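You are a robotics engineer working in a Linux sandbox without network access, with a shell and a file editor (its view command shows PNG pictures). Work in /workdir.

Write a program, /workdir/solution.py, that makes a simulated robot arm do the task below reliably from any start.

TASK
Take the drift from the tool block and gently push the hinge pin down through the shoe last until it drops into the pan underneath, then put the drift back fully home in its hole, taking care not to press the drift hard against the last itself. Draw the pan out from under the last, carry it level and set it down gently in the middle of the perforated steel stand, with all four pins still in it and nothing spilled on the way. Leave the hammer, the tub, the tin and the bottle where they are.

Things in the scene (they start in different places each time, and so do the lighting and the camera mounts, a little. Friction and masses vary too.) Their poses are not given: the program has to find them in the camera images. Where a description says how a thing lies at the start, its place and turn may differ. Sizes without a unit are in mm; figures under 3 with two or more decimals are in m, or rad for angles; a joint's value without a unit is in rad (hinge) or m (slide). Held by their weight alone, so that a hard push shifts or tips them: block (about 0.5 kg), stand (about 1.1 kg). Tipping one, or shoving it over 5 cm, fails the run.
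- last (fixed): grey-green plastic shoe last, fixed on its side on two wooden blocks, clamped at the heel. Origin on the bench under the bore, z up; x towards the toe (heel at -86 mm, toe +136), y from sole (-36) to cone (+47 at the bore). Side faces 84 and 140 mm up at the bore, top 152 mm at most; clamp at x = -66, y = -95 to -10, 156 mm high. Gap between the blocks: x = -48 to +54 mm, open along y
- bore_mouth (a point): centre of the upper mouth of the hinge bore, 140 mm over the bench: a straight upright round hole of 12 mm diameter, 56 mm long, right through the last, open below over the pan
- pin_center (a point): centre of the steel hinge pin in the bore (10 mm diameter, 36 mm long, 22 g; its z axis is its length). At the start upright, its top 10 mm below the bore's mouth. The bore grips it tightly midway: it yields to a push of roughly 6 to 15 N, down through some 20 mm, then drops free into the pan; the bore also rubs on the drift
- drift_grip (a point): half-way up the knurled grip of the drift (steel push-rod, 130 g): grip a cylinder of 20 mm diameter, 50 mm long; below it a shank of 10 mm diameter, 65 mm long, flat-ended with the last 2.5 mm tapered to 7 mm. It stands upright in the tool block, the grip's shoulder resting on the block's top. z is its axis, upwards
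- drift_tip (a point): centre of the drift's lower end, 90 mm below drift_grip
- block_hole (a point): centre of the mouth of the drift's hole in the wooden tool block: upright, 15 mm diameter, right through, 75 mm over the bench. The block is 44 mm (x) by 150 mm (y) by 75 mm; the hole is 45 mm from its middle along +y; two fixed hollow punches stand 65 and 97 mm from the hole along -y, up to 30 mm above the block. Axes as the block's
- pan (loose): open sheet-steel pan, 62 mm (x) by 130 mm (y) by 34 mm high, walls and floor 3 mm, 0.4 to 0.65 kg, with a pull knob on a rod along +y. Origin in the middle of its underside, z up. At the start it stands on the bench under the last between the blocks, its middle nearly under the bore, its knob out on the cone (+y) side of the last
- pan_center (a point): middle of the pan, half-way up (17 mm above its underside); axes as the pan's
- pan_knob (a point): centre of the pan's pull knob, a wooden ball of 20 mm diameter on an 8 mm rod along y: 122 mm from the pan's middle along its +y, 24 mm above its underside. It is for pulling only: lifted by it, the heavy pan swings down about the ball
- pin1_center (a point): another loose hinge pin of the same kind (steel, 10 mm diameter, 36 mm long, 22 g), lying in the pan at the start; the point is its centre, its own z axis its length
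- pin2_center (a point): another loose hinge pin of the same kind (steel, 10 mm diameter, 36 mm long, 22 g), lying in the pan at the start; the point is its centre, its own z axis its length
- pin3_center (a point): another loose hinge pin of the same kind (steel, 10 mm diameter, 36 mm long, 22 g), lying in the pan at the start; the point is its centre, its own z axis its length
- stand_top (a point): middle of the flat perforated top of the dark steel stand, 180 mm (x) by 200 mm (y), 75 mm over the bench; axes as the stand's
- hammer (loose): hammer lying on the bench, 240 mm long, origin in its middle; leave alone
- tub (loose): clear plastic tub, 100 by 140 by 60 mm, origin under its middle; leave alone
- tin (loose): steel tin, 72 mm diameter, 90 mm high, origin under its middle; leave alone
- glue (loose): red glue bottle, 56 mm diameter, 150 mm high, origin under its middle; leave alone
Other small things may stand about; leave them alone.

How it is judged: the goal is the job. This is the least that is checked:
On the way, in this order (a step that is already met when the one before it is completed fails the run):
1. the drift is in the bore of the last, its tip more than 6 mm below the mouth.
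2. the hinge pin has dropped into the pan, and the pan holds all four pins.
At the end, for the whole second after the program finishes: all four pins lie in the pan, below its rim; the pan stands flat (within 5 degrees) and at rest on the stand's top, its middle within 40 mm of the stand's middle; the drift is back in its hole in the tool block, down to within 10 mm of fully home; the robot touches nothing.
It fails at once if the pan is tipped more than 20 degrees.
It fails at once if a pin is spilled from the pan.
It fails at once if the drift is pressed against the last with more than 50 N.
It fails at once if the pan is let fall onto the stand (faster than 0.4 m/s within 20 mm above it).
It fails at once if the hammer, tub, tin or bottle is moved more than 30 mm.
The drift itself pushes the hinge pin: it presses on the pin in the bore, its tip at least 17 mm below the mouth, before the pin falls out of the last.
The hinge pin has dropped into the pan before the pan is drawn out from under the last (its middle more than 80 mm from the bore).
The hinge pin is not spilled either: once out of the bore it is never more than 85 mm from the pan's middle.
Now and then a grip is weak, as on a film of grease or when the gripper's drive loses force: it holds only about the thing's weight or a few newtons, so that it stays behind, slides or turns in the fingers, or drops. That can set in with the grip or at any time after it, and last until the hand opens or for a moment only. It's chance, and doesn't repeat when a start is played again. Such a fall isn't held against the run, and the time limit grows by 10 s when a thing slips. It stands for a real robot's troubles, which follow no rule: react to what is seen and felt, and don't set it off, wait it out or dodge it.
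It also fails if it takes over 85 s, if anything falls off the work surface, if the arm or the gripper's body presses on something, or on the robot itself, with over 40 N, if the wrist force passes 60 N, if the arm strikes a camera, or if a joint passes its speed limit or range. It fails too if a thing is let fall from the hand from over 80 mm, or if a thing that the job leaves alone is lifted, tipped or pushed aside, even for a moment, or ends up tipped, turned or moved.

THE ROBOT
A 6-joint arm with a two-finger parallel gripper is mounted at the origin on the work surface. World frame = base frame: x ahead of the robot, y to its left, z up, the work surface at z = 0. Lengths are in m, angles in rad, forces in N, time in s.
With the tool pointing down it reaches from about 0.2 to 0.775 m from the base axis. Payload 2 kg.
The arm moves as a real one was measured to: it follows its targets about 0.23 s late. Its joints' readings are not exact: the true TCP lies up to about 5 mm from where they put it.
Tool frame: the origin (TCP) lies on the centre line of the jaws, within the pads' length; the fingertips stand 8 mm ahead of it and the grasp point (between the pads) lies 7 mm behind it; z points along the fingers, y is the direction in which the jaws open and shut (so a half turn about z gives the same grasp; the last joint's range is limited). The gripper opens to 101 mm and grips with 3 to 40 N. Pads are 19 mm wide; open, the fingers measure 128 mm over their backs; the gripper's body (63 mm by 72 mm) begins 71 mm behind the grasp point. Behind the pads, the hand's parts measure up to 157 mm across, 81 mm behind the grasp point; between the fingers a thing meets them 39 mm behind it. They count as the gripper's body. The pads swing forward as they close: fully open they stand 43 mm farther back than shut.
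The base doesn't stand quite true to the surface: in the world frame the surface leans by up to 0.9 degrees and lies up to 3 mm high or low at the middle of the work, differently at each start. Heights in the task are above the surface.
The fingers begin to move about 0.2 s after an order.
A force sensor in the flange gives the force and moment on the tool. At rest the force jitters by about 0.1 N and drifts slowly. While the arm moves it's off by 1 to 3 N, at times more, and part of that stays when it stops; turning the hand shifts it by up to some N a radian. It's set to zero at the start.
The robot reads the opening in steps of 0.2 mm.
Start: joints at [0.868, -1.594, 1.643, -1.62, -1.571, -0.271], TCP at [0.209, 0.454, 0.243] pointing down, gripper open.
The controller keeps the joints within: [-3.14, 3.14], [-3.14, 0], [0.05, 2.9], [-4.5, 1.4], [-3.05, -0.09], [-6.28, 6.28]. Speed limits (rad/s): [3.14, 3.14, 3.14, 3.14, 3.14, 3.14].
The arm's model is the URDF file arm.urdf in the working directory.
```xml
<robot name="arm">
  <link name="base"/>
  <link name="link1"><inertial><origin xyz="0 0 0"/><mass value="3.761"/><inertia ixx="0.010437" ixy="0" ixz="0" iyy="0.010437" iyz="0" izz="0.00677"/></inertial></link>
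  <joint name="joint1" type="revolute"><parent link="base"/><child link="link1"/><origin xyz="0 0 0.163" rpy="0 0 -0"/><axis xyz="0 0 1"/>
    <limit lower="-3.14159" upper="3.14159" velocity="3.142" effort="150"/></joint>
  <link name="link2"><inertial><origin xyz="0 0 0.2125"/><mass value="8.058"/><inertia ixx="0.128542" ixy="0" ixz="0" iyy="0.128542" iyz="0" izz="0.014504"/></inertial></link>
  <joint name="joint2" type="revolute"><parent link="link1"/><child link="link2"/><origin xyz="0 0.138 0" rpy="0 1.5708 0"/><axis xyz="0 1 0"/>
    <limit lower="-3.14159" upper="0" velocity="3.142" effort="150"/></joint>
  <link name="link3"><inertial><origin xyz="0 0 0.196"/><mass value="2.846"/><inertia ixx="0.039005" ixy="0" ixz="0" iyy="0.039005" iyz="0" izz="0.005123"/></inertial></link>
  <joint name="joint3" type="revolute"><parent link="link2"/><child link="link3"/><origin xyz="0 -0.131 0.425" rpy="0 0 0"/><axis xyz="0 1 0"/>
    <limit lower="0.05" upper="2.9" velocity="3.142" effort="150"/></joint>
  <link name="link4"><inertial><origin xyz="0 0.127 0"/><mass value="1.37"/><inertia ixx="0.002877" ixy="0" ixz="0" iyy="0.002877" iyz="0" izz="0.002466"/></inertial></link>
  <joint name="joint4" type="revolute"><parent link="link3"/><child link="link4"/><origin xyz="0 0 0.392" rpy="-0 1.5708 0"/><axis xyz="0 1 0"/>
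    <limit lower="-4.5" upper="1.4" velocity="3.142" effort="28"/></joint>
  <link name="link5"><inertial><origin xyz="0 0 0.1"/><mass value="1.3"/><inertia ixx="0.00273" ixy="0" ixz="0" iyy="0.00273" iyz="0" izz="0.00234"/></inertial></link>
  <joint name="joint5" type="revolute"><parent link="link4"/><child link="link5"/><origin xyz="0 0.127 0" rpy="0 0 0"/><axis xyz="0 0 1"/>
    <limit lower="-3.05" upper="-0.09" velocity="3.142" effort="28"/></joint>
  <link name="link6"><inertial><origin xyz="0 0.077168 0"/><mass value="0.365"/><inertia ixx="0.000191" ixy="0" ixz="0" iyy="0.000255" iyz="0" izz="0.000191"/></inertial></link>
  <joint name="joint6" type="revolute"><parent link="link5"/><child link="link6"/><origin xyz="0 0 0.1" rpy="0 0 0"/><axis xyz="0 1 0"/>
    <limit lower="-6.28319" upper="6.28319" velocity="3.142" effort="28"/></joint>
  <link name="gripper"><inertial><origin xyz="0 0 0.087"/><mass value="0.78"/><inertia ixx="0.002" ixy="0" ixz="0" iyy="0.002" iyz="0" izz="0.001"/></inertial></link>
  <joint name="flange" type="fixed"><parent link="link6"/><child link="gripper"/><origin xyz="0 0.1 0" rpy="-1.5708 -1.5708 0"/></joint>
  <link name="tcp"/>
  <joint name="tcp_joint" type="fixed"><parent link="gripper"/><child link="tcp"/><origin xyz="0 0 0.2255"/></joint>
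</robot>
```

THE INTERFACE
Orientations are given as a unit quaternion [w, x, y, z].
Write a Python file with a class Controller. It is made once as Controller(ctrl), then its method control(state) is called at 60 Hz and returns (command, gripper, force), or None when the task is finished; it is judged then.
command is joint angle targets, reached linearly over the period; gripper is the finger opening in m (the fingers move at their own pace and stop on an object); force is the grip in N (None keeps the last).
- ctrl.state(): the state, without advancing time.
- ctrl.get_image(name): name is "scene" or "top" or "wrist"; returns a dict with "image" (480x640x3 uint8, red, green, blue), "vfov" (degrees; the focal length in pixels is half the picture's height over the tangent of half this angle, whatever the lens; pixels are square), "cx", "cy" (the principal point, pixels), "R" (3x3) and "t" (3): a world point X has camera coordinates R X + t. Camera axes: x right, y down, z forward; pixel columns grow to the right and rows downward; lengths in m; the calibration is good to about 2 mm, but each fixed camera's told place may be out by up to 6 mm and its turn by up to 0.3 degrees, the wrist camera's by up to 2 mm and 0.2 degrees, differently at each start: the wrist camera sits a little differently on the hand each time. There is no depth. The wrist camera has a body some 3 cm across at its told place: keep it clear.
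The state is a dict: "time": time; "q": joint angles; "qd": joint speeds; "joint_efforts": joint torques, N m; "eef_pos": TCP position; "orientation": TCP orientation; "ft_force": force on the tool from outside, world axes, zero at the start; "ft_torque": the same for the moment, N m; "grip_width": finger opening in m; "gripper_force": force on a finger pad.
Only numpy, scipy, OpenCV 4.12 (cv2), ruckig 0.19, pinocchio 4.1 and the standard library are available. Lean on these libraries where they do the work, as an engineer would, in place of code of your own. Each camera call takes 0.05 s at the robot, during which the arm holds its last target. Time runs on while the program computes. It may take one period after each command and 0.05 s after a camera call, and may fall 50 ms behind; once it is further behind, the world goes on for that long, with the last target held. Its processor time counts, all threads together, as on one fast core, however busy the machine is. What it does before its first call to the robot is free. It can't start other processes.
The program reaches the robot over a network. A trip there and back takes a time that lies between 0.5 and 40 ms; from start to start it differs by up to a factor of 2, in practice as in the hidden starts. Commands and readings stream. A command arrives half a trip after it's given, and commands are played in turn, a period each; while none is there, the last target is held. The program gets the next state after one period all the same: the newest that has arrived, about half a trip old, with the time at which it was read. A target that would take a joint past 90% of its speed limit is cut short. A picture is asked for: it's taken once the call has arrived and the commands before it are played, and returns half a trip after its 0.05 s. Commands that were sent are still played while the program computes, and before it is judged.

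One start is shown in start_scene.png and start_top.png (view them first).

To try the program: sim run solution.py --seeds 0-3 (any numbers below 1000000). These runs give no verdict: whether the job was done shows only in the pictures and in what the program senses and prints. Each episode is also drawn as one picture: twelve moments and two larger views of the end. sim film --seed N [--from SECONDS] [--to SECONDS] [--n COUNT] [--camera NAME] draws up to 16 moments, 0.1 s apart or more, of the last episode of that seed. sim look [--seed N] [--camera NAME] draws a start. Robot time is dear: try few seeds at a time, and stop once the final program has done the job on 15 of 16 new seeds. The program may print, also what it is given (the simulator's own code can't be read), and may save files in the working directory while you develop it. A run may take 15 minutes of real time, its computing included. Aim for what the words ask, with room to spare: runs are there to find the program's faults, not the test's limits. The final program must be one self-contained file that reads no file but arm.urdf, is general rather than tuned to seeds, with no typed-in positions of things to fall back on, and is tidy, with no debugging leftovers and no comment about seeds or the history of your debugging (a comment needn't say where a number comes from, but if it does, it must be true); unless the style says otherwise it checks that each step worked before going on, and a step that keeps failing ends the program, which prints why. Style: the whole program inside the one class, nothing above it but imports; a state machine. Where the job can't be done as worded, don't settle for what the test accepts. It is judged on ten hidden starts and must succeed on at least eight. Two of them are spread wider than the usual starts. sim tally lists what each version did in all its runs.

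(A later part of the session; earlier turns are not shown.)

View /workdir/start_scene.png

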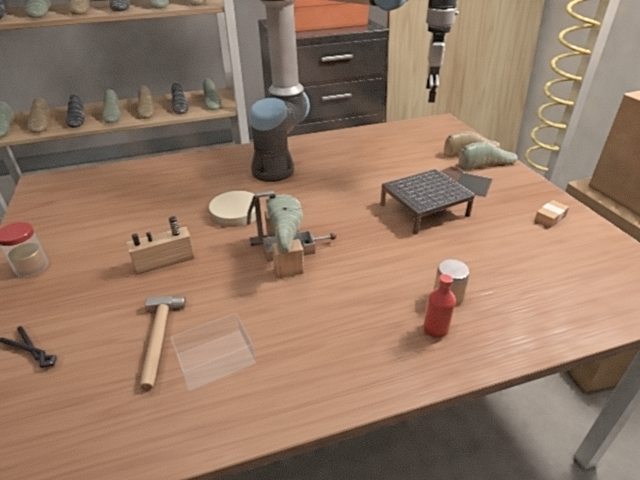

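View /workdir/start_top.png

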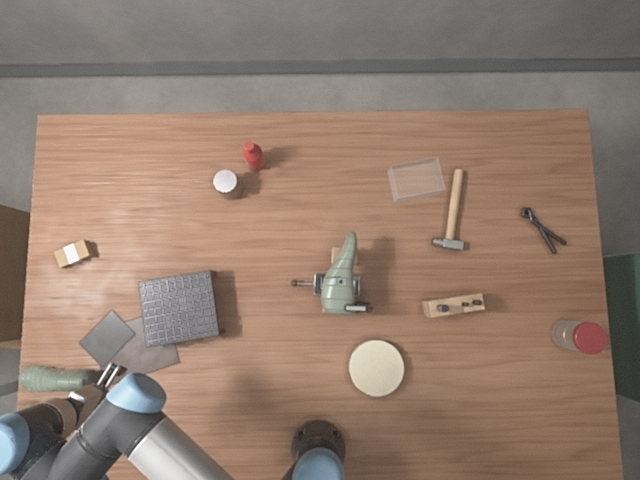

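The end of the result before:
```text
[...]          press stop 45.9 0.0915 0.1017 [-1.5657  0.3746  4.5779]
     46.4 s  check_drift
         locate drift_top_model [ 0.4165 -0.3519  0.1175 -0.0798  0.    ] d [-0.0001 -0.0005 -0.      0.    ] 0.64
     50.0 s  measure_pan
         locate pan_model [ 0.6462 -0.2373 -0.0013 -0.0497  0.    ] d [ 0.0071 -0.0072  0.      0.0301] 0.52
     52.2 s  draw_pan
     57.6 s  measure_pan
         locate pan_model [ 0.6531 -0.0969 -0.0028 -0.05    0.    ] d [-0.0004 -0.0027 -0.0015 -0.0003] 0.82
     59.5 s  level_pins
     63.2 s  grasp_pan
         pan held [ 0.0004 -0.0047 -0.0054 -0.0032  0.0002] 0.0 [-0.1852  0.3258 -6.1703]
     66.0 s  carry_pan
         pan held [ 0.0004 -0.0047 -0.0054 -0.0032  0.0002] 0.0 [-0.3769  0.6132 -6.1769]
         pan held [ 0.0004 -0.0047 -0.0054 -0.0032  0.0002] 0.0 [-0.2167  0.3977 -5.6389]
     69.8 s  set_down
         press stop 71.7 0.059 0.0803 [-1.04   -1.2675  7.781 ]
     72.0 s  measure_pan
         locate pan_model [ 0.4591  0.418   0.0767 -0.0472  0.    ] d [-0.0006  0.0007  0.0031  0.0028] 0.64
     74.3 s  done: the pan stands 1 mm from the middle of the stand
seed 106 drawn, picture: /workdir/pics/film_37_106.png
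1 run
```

```bash
cd /workdir; awk 'length>120' solution.py; wc -l solution.py; cat solution.py | sed -n 1,520p
```

```bash
cd /workdir; sed -n 520,1100p solution.py
```

View /workdir/pics/film_37_106.png

```text
1004 solution.py
import cv2
import numpy as np
import pinocchio as pin
import ruckig
from scipy.interpolate import make_interp_spline
from scipy.optimize import minimize
from scipy.spatial.transform import Rotation


class Controller:
    """Pushes the hinge pin out of the last, puts the drift back and sets the pan on the stand.

    A state machine: each state is a generator that yields once per control period and returns the next state.

    A pose is (x, y, z, yaw, tilt): a turn about z, then one about the turned x. The hand's pose is that of the TCP,
    with x along the jaws' travel, y towards the wrist camera and z up along the fingers. The origins of the things:
    the middle of the drift's top face (of its grip while it lies), the mouth of the last's bore, the mouth of the
    block's hole, the middle of the pan's underside and the middle of the stand's top.
    """

    DT = 1 / 60
    LEAD = 0.11                 # commands run this far ahead, which cancels the slowest part of the arm's lag
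    TRIES = 5
    REACH = 0.765
    TRAVEL_Z = 0.215            # the fingertips clear everything on the bench
    TIP_TRAVEL_Z = 0.185        # the drift's tip clears everything on the bench
    DRIFT_LENGTH = 0.115
    SHANK = 0.065
    DRIFT_GRASP = 0.033         # the TCP this far below the drift's top
    DRIFT_GRIP = 20             # enough to push the pin; the drift slides in the fingers if it meets much more
    PUSH_DEPTH = 0.048          # well past the tight part of the bore, well short of the drift's shoulder
    DOUBT = 0.028               # how far the pan is searched for around its expected place, if nothing slipped
    KNOB = np.array([0, 0.122, 0.024, 0, 0])
    PAN_GRASP = np.array([0, 0.004, 0.005, 0, 0])
    LYING_GRASP = np.array([0, -0.002, 0.005, 0, np.pi / 4])
    UP = np.array([0, 0, 1.0, 0, 0])
    # The last's outline as seen from above, clockwise, 28 mm below the bore's mouth.
    LAST = np.array([(-86, -20), (-86, 0), (-85, 25), (-72, 42), (-50, 48), (-25, 47), (0, 46), (20, 39), (40, 28),
                     (60, 16), (80, 7), (100, 1), (120, -5), (136, -15), (120, -28), (100, -33), (80, -33), (60, -30),
                     (40, -28), (20, -30), (0, -33), (-25, -37), (-45, -40)]) / 1000

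    def __init__(self, ctrl):
        self.ctrl = ctrl
        cv2.setNumThreads(1)
        self.model = pin.buildModelFromUrdf("arm.urdf")
        self.data = self.model.createData()
        self.tcp = self.model.getFrameId("tcp")
        self.q = self.now = None                    # joint targets; the newest state
        self.target = np.zeros(5)                   # the hand's commanded pose
        self.opening, self.grip = 0.1, 20.0
        self.forces, self.zero, self.peak = [], np.zeros(3), 0.0
        self.last = self.block = self.stand = self.drift = self.pan = None
        self.clutter, self.at_start = [], {}
        self.held = self.sight = None               # the held thing's pose in the hand; the line of sight to it
        self.width = self.weight = 0.0              # of the held thing
        self.failures = {}
        self.doubt = self.DOUBT
        self.pin_out = self.searched = self.drawn = self.levelled = False
        self.machine = self.run()

    def control(self, state):
        self.now = state
        self.forces = self.forces[-11:] + [np.array(state["ft_force"])]
        if not next(self.machine, False):
            return None
        return self.q, self.opening, self.grip

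    def run(self):
        self.q = np.array(self.now["q"])
        self.target = self.hand()
        state = self.survey
        while state:
            self.say(state.__name__)
            steps = state()
            try:
                while True:
                    next(steps)
                    yield True
            except StopIteration as end:
                state = end.value

    def say(self, text):
        print(f"{self.now['time']:5.1f} s  {text}")

    def retry(self, why, state):
        """Goes on with `state` after a failed check, or ends the program if that check keeps failing."""
        self.failures[why] = self.failures.get(why, 0) + 1
        if self.failures[why] >= self.TRIES:
            return self.give_up(why)
        self.say(why)
        return state

    def give_up(self, why):
        self.say(f"giving up: {why}")

    # ------------------------------------------------------------------ states

    def survey(self):
        """Finds everything roughly in the top camera."""
        yield
        self.at_start = {camera: self.picture(camera) for camera in ("top", "scene")}
        view = self.at_start["top"]
        self.last, last_fit = self.find_last(view)
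        self.block, block_fit = self.find_block(view)
        self.stand, stand_fit = self.find_stand(view)
        if last_fit < 0.4 or block_fit < 1.2 or stand_fit < 2.0:
            return self.retry("the last, the block or the stand is not to be seen", self.survey)
        self.clutter = self.find_clutter(view)
        self.drift = self.standing(self.block, self.SHANK)
        self.pan = self.last - 0.14 * self.UP
        return self.measure_bore

    def measure_bore(self):
        bore, score = yield from self.inspect(self.bore_model, self.last, 0.08)
        if score < 0.42:
            return self.retry("the bore is not to be seen", self.measure_bore)
        # The top camera's error, as found at the bore, is taken out of all else it saw.
        for pose in [self.block, self.stand, self.drift, self.pan] + [box[0] for box in self.clutter]:
            pose += bore - self.last
        self.last = bore
        return self.grasp_drift

    def grasp_drift(self):
        """Takes the drift where it stands, in the block or in the bore."""
        self.opening = 0.05
        in_bore = self.beside(self.drift, self.last)
        top, score = yield from self.inspect(self.drift_top_model, self.drift, 0.07, span=0.035 if in_bore else 0.02,
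                                             rise=0.04 if in_bore else 0.018)
        if score < (0.5 if self.searched else 0.35):
            return self.retry("the drift is not to be seen standing", self.find_drift)
        _, y, z = self.relative(self.last, top)[:3]
        if not in_bore:
            self.block[:3] = top[:3] - [0, 0, self.DRIFT_LENGTH - self.SHANK]
        elif z > self.DRIFT_LENGTH - 0.025:
            top[4] = -np.arctan2(y, z)      # with little of it in the bore it leans
        else:
            top[:2] = self.last[:2]
        self.drift = top
        if not (yield from self.take(self.compose(top, -self.DRIFT_GRASP * self.UP), 0.02, self.DRIFT_GRIP)):
            return self.retry("the fingers missed the drift", self.grasp_drift)
        # Its height in the hand is known from the two views, unless it has sunk in the bore since.
        view = self.picture("wrist", self.hand())
        span = [0.003, 0, 0.024, 0, 0] if in_bore else [0.004, 0.004, 0, 0, 0]
        self.held, _ = self.search(lambda p: self.drift_top_model(view, p), self.DRIFT_GRASP * self.UP, span, 0.0005)
        return self.lift_drift

    def lift_drift(self):
        """Draws the drift out of the block or the bore, and checks on the way that it comes along."""
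        start = self.target[2]
        self.tare()
        yield from self.press(start + 0.018, 0.04, 30)
        slip = yield from self.watch_drift(shank=False)
        if slip > 0.003 or not self.firm():
            yield from self.press(start, 0.03, 8)
            yield from self.release(0.05)
            return self.retry("the drift did not come up firmly", self.grasp_drift)
        yield from self.move(self.target + 0.045 * self.UP, 0.15, limit=30)
        if (yield from self.watch_drift(shank=False)) == np.inf:
            return self.retry("the drift has dropped", self.find_drift)
        if not self.firm() and not self.beside(self.drift, self.last):
            return self.retry("the grip on the drift is weak", self.stow_drift)
        return self.stow_drift if self.pin_out else self.enter_bore

    def enter_bore(self):
        if (yield from self.enter(self.last, self.bore_model, 0.007, np.zeros(5))):
            return self.push_pin
        if not self.gripping():
            return self.retry("the drift has dropped", self.find_drift)
        return self.retry("the drift did not enter the bore", self.enter_bore)

    def push_pin(self):
        """Pushes until the camera shows the drift deep enough, which also follows one that slides in the fingers."""
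        slipped = False
        for _ in range(self.TRIES):
            goal = max(self.tip_at(self.last, self.last[2] - self.PUSH_DEPTH)[2], self.last[2] + 0.016)
            free = yield from self.press(goal, 0.014, 28)
            slip = yield from self.watch_drift(shank=False)
            slipped |= slip > 0.003 or not self.firm()
            depth = self.last[2] - self.drift[2] + self.DRIFT_LENGTH
            if slip == np.inf or not free or depth > self.PUSH_DEPTH - 0.004:
                break
        self.say(f"the drift is {1000 * depth:.0f} mm deep, pushed with up to {self.peak:.0f} N")
        self.pin_out = slip < np.inf and depth > self.PUSH_DEPTH - 0.008
        if self.pin_out and self.peak < 2.5 and "the drift met no pin" not in self.failures:
            self.pin_out = False
            return self.retry("the drift met no pin", self.lift_drift)
        if slipped:
            yield from self.release(0.05)
            return self.retry("the drift slid in the fingers", self.grasp_drift)
        return self.lift_drift if self.pin_out else self.retry("the pin did not yield", self.lift_drift)

    def stow_drift(self):
        """Puts the drift in its hole, down to the shoulder. After a miss it tries to each side in turn."""
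        misses = self.failures.get("the drift did not enter its hole", 0)
        x, y = [(0, 0), (0, 1), (0, -1), (1, 0), (-1, 0)][misses]
        if not (yield from self.enter(self.block, self.hole_model, 0.008, 0.0045 * np.array([x, y, 0, 0, 0]))):
            if not self.gripping():
                return self.retry("the drift has dropped", self.find_drift)
            return self.retry("the drift did not enter its hole", self.stow_drift)
        home = self.tip_at(self.block, self.block[2] - self.SHANK)[2]
        lowest = self.block[2] + 0.011
        if (yield from self.press(max(home + 0.005, lowest), 0.05, 10, linger=0)):
            yield from self.press(max(home - 0.003, lowest), 0.009, 4)
        yield from self.release(0.05)
        self.drift = self.standing(self.block, self.SHANK)
        return self.check_drift if self.pin_out else self.grasp_drift

    def check_drift(self):
        top, score = yield from self.inspect(self.drift_top_model, self.drift, 0.07)
        if score < (0.5 if self.searched else 0.35):
            return self.retry("the drift is not in its hole", self.find_drift)
        if top[2] > self.drift[2] + 0.005:
            return self.retry("the drift is not fully home", self.grasp_drift)
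        return self.measure_pan

    def find_drift(self):
        """Looks for a dropped drift: on the bench, by what has changed in the fixed cameras, or else in a hole."""
        self.opening = 0.08
        yield from self.move(self.at_height(self.target, 0.3))
        if self.searched:       # the arm may have been hiding it
            yield from self.move(self.at_height(np.r_[self.stand[:3], self.target[3:]], 0.3))
        self.searched = True
        yield from self.settle()
        spot, change = max((self.find_change(self.at_start[name], self.picture(name)) for name in self.at_start),
                           key=lambda found: found[1])
        if change > 0.3:
            spot[3] = self.last[3]
            yield from self.travel(self.within_reach(self.compose(spot, [0, 0.02, 0.25, 0, 0])))
            yield from self.settle()
            view = self.picture("wrist")
            poses = self.grid(spot, [0.024, 0.024, 0, np.pi, 0], [0.003, 0.003, 1, 0.06, 1])
            spot, score = self.best_of(lambda p: self.lying_model(view, p), poses, [0.002, 0.002, 0, 0.04, 0])
            if score > 0.55:
                self.drift = spot
                return self.pick_up_drift
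        if np.linalg.norm((self.drift - self.last)[:2]) < np.linalg.norm((self.drift - self.block)[:2]):
            self.drift = self.standing(self.last, 0.04 if self.pin_out else 0.025)
            return self.grasp_drift
        self.drift = self.standing(self.block, self.SHANK)
        return self.check_drift if self.pin_out else self.grasp_drift

    def pick_up_drift(self):
        """Takes the lying drift with the hand leaning over its top end, so that a quarter turn stands it upright."""
        self.opening = 0.04
        lying, score = yield from self.inspect(self.lying_model, self.drift, 0.17, turn=0.12, span=0.015, rise=0)
        if score < 0.5:
            return self.retry("the drift is not to be seen lying", self.find_drift)
        self.drift = lying
        grasp = self.compose(lying, self.LYING_GRASP)
        free = self.bare(self.picture("wrist"), lying[None], self.under_fingers(0.04, -0.035, 0.012))[0]
        if not free or self.clearance(grasp) < 0.003:
            return self.retry("there is no room to lean over the drift", self.shift_drift)
        self.held = self.relative(grasp, self.compose(lying, [0, -0.025, 0, 0, np.pi / 2]))
        seats = [self.compose(self.standing(self.block, self.SHANK) + [0, 0, 0, turn, 0], self.inverse(self.held))
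                 for turn in np.arange(-3, 3.1, 0.4)]
        seat = max(seats, key=lambda pose: min(self.clearance(pose), 0.03) - 0.002 * abs(pose[3] - grasp[3]))
        if not (yield from self.take(grasp, 0.02, self.DRIFT_GRIP, 0.04)):
            return self.retry("the fingers missed the lying drift", self.pick_up_drift)
        yield from self.move(self.at_height(grasp, self.TRAVEL_Z))
        yield from self.move(seat + (self.TIP_TRAVEL_Z + self.SHANK - self.block[2]) * self.UP)
        self.drift = self.compose(self.target, self.held)
        return self.stow_drift

    def shift_drift(self):
        """Moves the lying drift to the nearest bare patch of bench with room to lean over it. It is taken wherever
        along it the fingers have bare bench to come down on, as near its centre of mass as may be."""
        yield
        view = self.picture("wrist")
        holds = [(0.02, y) for y in (0.014, 0.003, -0.008, -0.018, -0.026)] + [(0.01, y) for y in (0.038, 0.05, 0.062)]
        grasps = [(width, self.compose(self.drift, [0, y, 0.002, 0, tilt])) for width, y in holds for tilt in (0, -0.3)
                  if self.bare(view, self.drift[None], self.under_fingers(width + 0.007, y - 0.01, y + 0.01))[0]]
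        width, grasp = next((hold for hold in grasps if self.clearance(hold[1]) > -0.01), (0, None))
        places = self.grid(self.drift, [0.2, 0.2, 0, 3, 0], [0.025, 0.025, 1, 0.75, 1])
        patch = self.grid([0, 0.015, -0.01], [0.045, 0.09, 0], [0.015, 0.015, 1])
        places = places[self.bare(self.at_start["top"], places, patch) & (np.abs(places[:, 3] - self.last[3]) < np.pi)]
        places = places[np.argsort(np.linalg.norm((places - self.drift) * [1, 1, 1, 0.05, 1], axis=1))]
        place = next((p for p in places[:200] if self.clearance(self.compose(p, self.LYING_GRASP)) > 0.015), None)
        if grasp is None or place is None:
            return self.give_up("the drift lies where the hand cannot take it")
        self.opening = width + 0.007
        if not (yield from self.take(grasp, width, self.DRIFT_GRIP, 0.025)):
            return self.retry("the fingers missed the lying drift", self.pick_up_drift)
        goal = self.compose(place, self.relative(self.drift, grasp))
        yield from self.move(self.at_height(grasp, self.TIP_TRAVEL_Z))
        yield from self.descend(goal + 0.003 * self.UP, speed=0.04)
        yield from self.release(0.04)
        self.drift = place
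        return self.pick_up_drift

    def measure_pan(self):
        """Finds the pan, on the bench or on the stand, and picks what is still to be done with it."""
        self.opening = 0.08
        on_stand = self.gap(self.pan[None, :3], self.stand_box()) < 0
        guess = self.at_height(self.pan, self.stand[2] if on_stand else self.last[2] - 0.14)
        # Too little of it shows under the last to tell its height, which is then taken from the bore's.
        pan, score = yield from self.inspect(self.pan_model, guess, 0.18, ahead=0.085, turn=min(9 * self.doubt, 0.5),
                                             span=self.doubt, rise=0.015 * self.drawn)
        if score < 0.3:
            self.doubt = min(self.doubt + 0.025, 0.08)
            return self.retry("the pan is not to be seen", self.measure_pan)
        self.doubt = self.DOUBT
        self.pan = pan
        if not on_stand and self.lift_room(pan[None])[0] < 0.002:
            return self.retry("the pan is not yet clear", self.draw_pan) if self.drawn else self.draw_pan
        if not self.levelled:
            return self.level_pins
        if not on_stand:
            return self.grasp_pan
        off = np.linalg.norm((pan - self.stand)[:2])
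        if off > 0.02:
            return self.retry("the pan is not in the middle of the stand", self.grasp_pan)
        self.say(f"done: the pan stands {1000 * off:.0f} mm from the middle of the stand")
        return None

    def draw_pan(self):
        path = self.plan_draw()
        if path is None:
            return self.give_up("there is no room to draw the pan out")
        knobs = [self.compose(pose, self.KNOB) - 0.004 * self.UP for pose in path]
        self.opening = 0.04
        if not (yield from self.take(knobs[0], 0.02, 25)):
            return self.retry("the fingers missed the knob", self.measure_pan)
        yield from self.follow(knobs[1:], 0.1, 0.3, limit=25, keep=self.gripping)
        yield from self.settle()
        self.pan, self.drawn = self.compose(self.hand(), -self.KNOB), True
        lost = not self.gripping()
        yield from self.release(0.034)
        yield from self.move(self.target + 0.06 * self.UP)
        if lost:
            self.pan, self.doubt = self.compose(self.pan, [0, -0.02, 0, 0, 0]), 0.05
            return self.retry("the knob slipped from the fingers", self.measure_pan)
        return self.measure_pan

    def level_pins(self):
        """The hinge pin can land on its end and stand above the rim: the shut fingers sweep it over, passing above
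        the pins that lie."""
        self.opening = 0.0
        start, end = (self.compose(self.pan, [0, y, 0.035, 0, 0]) for y in (-0.032, 0.022))
        swept = (yield from self.descend(start, 8)) and (yield from self.move(end, 0.06, limit=8))
        yield from self.move(self.target + 0.022 * self.UP)
        if not swept:
            self.opening = 0.08
            return self.retry("the fingers met something in the pan", self.measure_pan)
        self.levelled = True
        return self.grasp_pan

    def grasp_pan(self):
        """Takes the pan by its long walls, lifts it a little and checks that it hangs level."""
        grasp = self.compose(self.pan, self.PAN_GRASP)
        self.opening = 0.08
        if not (yield from self.take(grasp, 0.062, 40)):
            return self.retry("the fingers missed the pan", self.measure_pan)
        view = self.picture("wrist", self.hand())
        self.held, _ = self.search(lambda p: self.pan_model(view, p, 0), self.relative(self.hand(), self.pan),
                                   [0.003, 0.003, 0, 0.04, 0], 0.0006)
        yield from self.move(grasp + 0.012 * self.UP, 0.04, limit=25)
        slip = yield from self.watch_pan()
        self.weight = -self.load(12)[2]
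        if slip > 0.003 or self.weight < 2.5 or not self.firm():
            yield from self.press(grasp[2], 0.02, 5)
            yield from self.release(0.08)
            return self.retry("the pan did not come up firmly", self.measure_pan)
        return self.carry_pan

    def carry_pan(self):
        """Lifts the pan to just above the stand's height and, if it still hangs firmly, takes it over the stand."""
        start, place = self.target, self.plan_place()
        over = self.compose(place, self.inverse(self.held)) + 0.022 * self.UP
        yield from self.move(self.at_height(start, over[2]), 0.2, 0.7, limit=12, keep=self.gripping)
        slip = yield from self.watch_pan()
        if slip < np.inf and (slip > 0.003 or not self.firm()) and over[2] > start[2] + 0.05:
            yield from self.move(start + 0.02 * self.UP, 0.2, 0.7, limit=12)
            return self.retry("the pan slides in the fingers", self.set_down)
        arrived = yield from self.move(over, 0.3, 0.7, limit=12, keep=self.gripping)
        self.pan = self.compose(self.hand(), self.held) * [1, 1, 1, 1, 0]
        if (yield from self.watch_pan()) == np.inf:
            self.doubt = 0.06
            yield from self.move(self.target + 0.04 * self.UP)
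            return self.retry("the pan has dropped", self.measure_pan)
        if not arrived:
            return self.retry("the pan struck something", self.carry_pan)
        self.pan = place
        return self.set_down

    def set_down(self):
        """Levels the pan and lowers it until its weight is taken off the hand."""
        rest = self.compose(self.pan, self.inverse(self.held))
        yield from self.move(rest + 0.011 * self.UP, 0.04, limit=10)
        yield from self.settle()
        self.tare()
        if (yield from self.press(rest[2] - 0.02, 0.009, self.weight + 1)):
            self.pan[2] -= 0.02
            return self.retry("the pan does not come to rest", self.set_down)
        yield from self.release(0.08)
        return self.measure_pan

    # ------------------------------------------------------------------ shared steps

    def inspect(self, model, guess, height, ahead=0.0, turn=0.0, span=0.02, rise=0.018):
        """Finds a thing with the wrist camera, from two places if its height is in doubt by `rise`. Returns its pose
        and how well it fits."""
        guess = guess * [1, 1, 1, 1, 0]
        offsets = (-0.05, 0.02) if rise else (0.02,)
        spots = [self.within_reach(self.compose(guess, [0, ahead + y, height, 0, 0])) for y in offsets]
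        views = []
        for spot in sorted(spots, key=lambda spot: np.linalg.norm((spot - self.target)[:2])):
            yield from self.travel(spot)
            yield from self.settle()
            views.append(self.picture("wrist"))
        return self.locate(model, views, guess, span, rise, turn)

    def descend(self, goal, limit=12, speed=0.08):
        """Comes straight down to a pose, slowly at the end; False if something is in the way."""
        yield from self.move(self.at_height(goal, self.target[2]))
        if self.target[2] > goal[2] + 0.05:
            yield from self.move(goal + 0.035 * self.UP, limit=20)
        yield from self.release(self.opening)
        arrived = yield from self.move(goal, speed, limit=limit)
        yield from self.settle()
        return arrived

    def take(self, grasp, width, force, speed=0.08):
        """Comes down on a thing and grips it; False, with the fingers open again, if that did not work."""
        opening = self.opening
        if not (yield from self.descend(grasp, speed=speed)):
            return False
        self.tare()
        if not (yield from self.close(width, force)):
            yield from self.release(opening)
            return False
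        return True

    def enter(self, mouth, model, depth, offset):
        """Brings the drift's tip over a hole, aims it by the wrist camera and feels it in to the given depth."""
        if not self.beside(self.drift, mouth):
            over = self.tip_at(mouth, self.TIP_TRAVEL_Z)
            yield from self.move(self.at_height(self.target, max(self.target[2], over[2])), keep=self.gripping)
            yield from self.move(over, limit=15, keep=self.gripping)
        yield from self.move(self.tip_at(mouth, mouth[2] + (0.015 if self.leaning() else 0.045)), limit=15,
                             keep=self.gripping)
        if not self.leaning():
            if (yield from self.watch_drift(shank=True)) == np.inf:
                return False
            view = self.picture("wrist")
            seen, score = self.search(lambda p: model(view, p), mouth, [0.006, 0.006, 0, 0, 0], 0.0007)
            if score > 0.45:
                mouth[:2], offset = seen[:2], 0.3 * offset
        aim = self.compose(np.r_[mouth[:3], self.target[3], 0], offset)
        unsure = not self.leaning() and self.held[2] < self.DRIFT_GRASP - 0.015
        yield from self.move(self.tip_at(aim, mouth[2] + 0.005 + 0.012 * unsure), 0.08, limit=10, keep=self.gripping)
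        if not self.gripping():
            return False
        yield from self.settle()
        self.tare()
        free = yield from self.press(self.tip_at(aim, mouth[2] - depth)[2], 0.009, 8)
        if (yield from self.watch_drift(shank=False)) == np.inf:
            return False
        above = self.drift[2] - self.DRIFT_LENGTH - mouth[2]
        if above < -0.004:
            return True
        if unsure and not free:     # it rests beside the mouth, which tells how far along the line of sight it is
            self.held = self.held + self.sight * above / -self.sight[2]
        yield from self.move(self.target + 0.012 * self.UP, 0.1)
        return False

    def watch_drift(self, shank):
        """Updates how the drift sits in the hand and where it is. Returns how far it has slid: infinite if it is gone.

        Its swing in the fingers shows only when its shank is in view; in a hand that leans far it cannot be followed.
        """
        yield from self.settle()
        self.drift = self.compose(self.hand(), self.held)
        if not self.gripping():
            return np.inf
        if self.leaning():
            return 0.0
        view = self.picture("wrist", self.hand())
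        before = self.held
        along = np.r_[self.rotation(before)[:, 2], 0, 0]
        poses = before + np.outer(np.arange(-0.025, 0.055, 0.0007) - before[2], along)
        top, _ = self.best_of(lambda p: self.drift_top_model(view, p), poses, [0, 0.0005, 0, 0, 0])
        slid = np.linalg.norm(top - before) > 0.002
        self.sight = np.r_[top[:3] - view["eye"], 0, 0] / np.linalg.norm(top[:3] - view["eye"])

        def posed(p):
            """Poses from a shift along the jaws, one along the line of sight to its top, and a swing."""
            return top + p * [1, 0, 0, 0, 1] + p[:, 1:2] * self.sight

        def score(p):
            fit = sum(model(view, posed(p)) for model in (self.drift_top_model, self.shoulder_model, self.shank_model))
            return fit - 2 * np.abs(p[:, 1]) - 0.3 * np.abs(p[:, 4])

        if shank:
            best, _ = self.search(score, np.zeros(5), [0.0003, 0.02 * slid, 0, 0, 0.3], 0.0007, 0.12)
            self.held = posed(best[None])[0]
        elif slid:
            self.held = top
        self.drift = self.compose(self.hand(), self.held)
        return np.linalg.norm((self.held - before)[:3])

    def watch_pan(self):
        """Updates how the pan hangs in the hand. Returns how far it has slid or swung there: infinite if it is gone."""
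        yield from self.settle()
        if not self.gripping():
            return np.inf
        view = self.picture("wrist", self.hand())
        pads = 0.022 * self.UP
        before = self.compose(self.held, pads)

        def score(poses):
            return self.pan_model(view, self.compose_all(poses, -pads), 0)

        after, fit = self.search(score, before - 0.01 * self.UP, [0, 0, 0.014, 0, 0.3], 0.001)
        # In one view a slide and a swing can nearly cancel, so a new pose has to fit clearly better.
        if fit < score(before[None])[0] + 0.12:
            return 0.0
        self.held = self.compose(after, -pads)
        return max(abs(after[2] - before[2]), 0.04 * abs(after[4] - before[4]))

    def tip_at(self, place, z):
```

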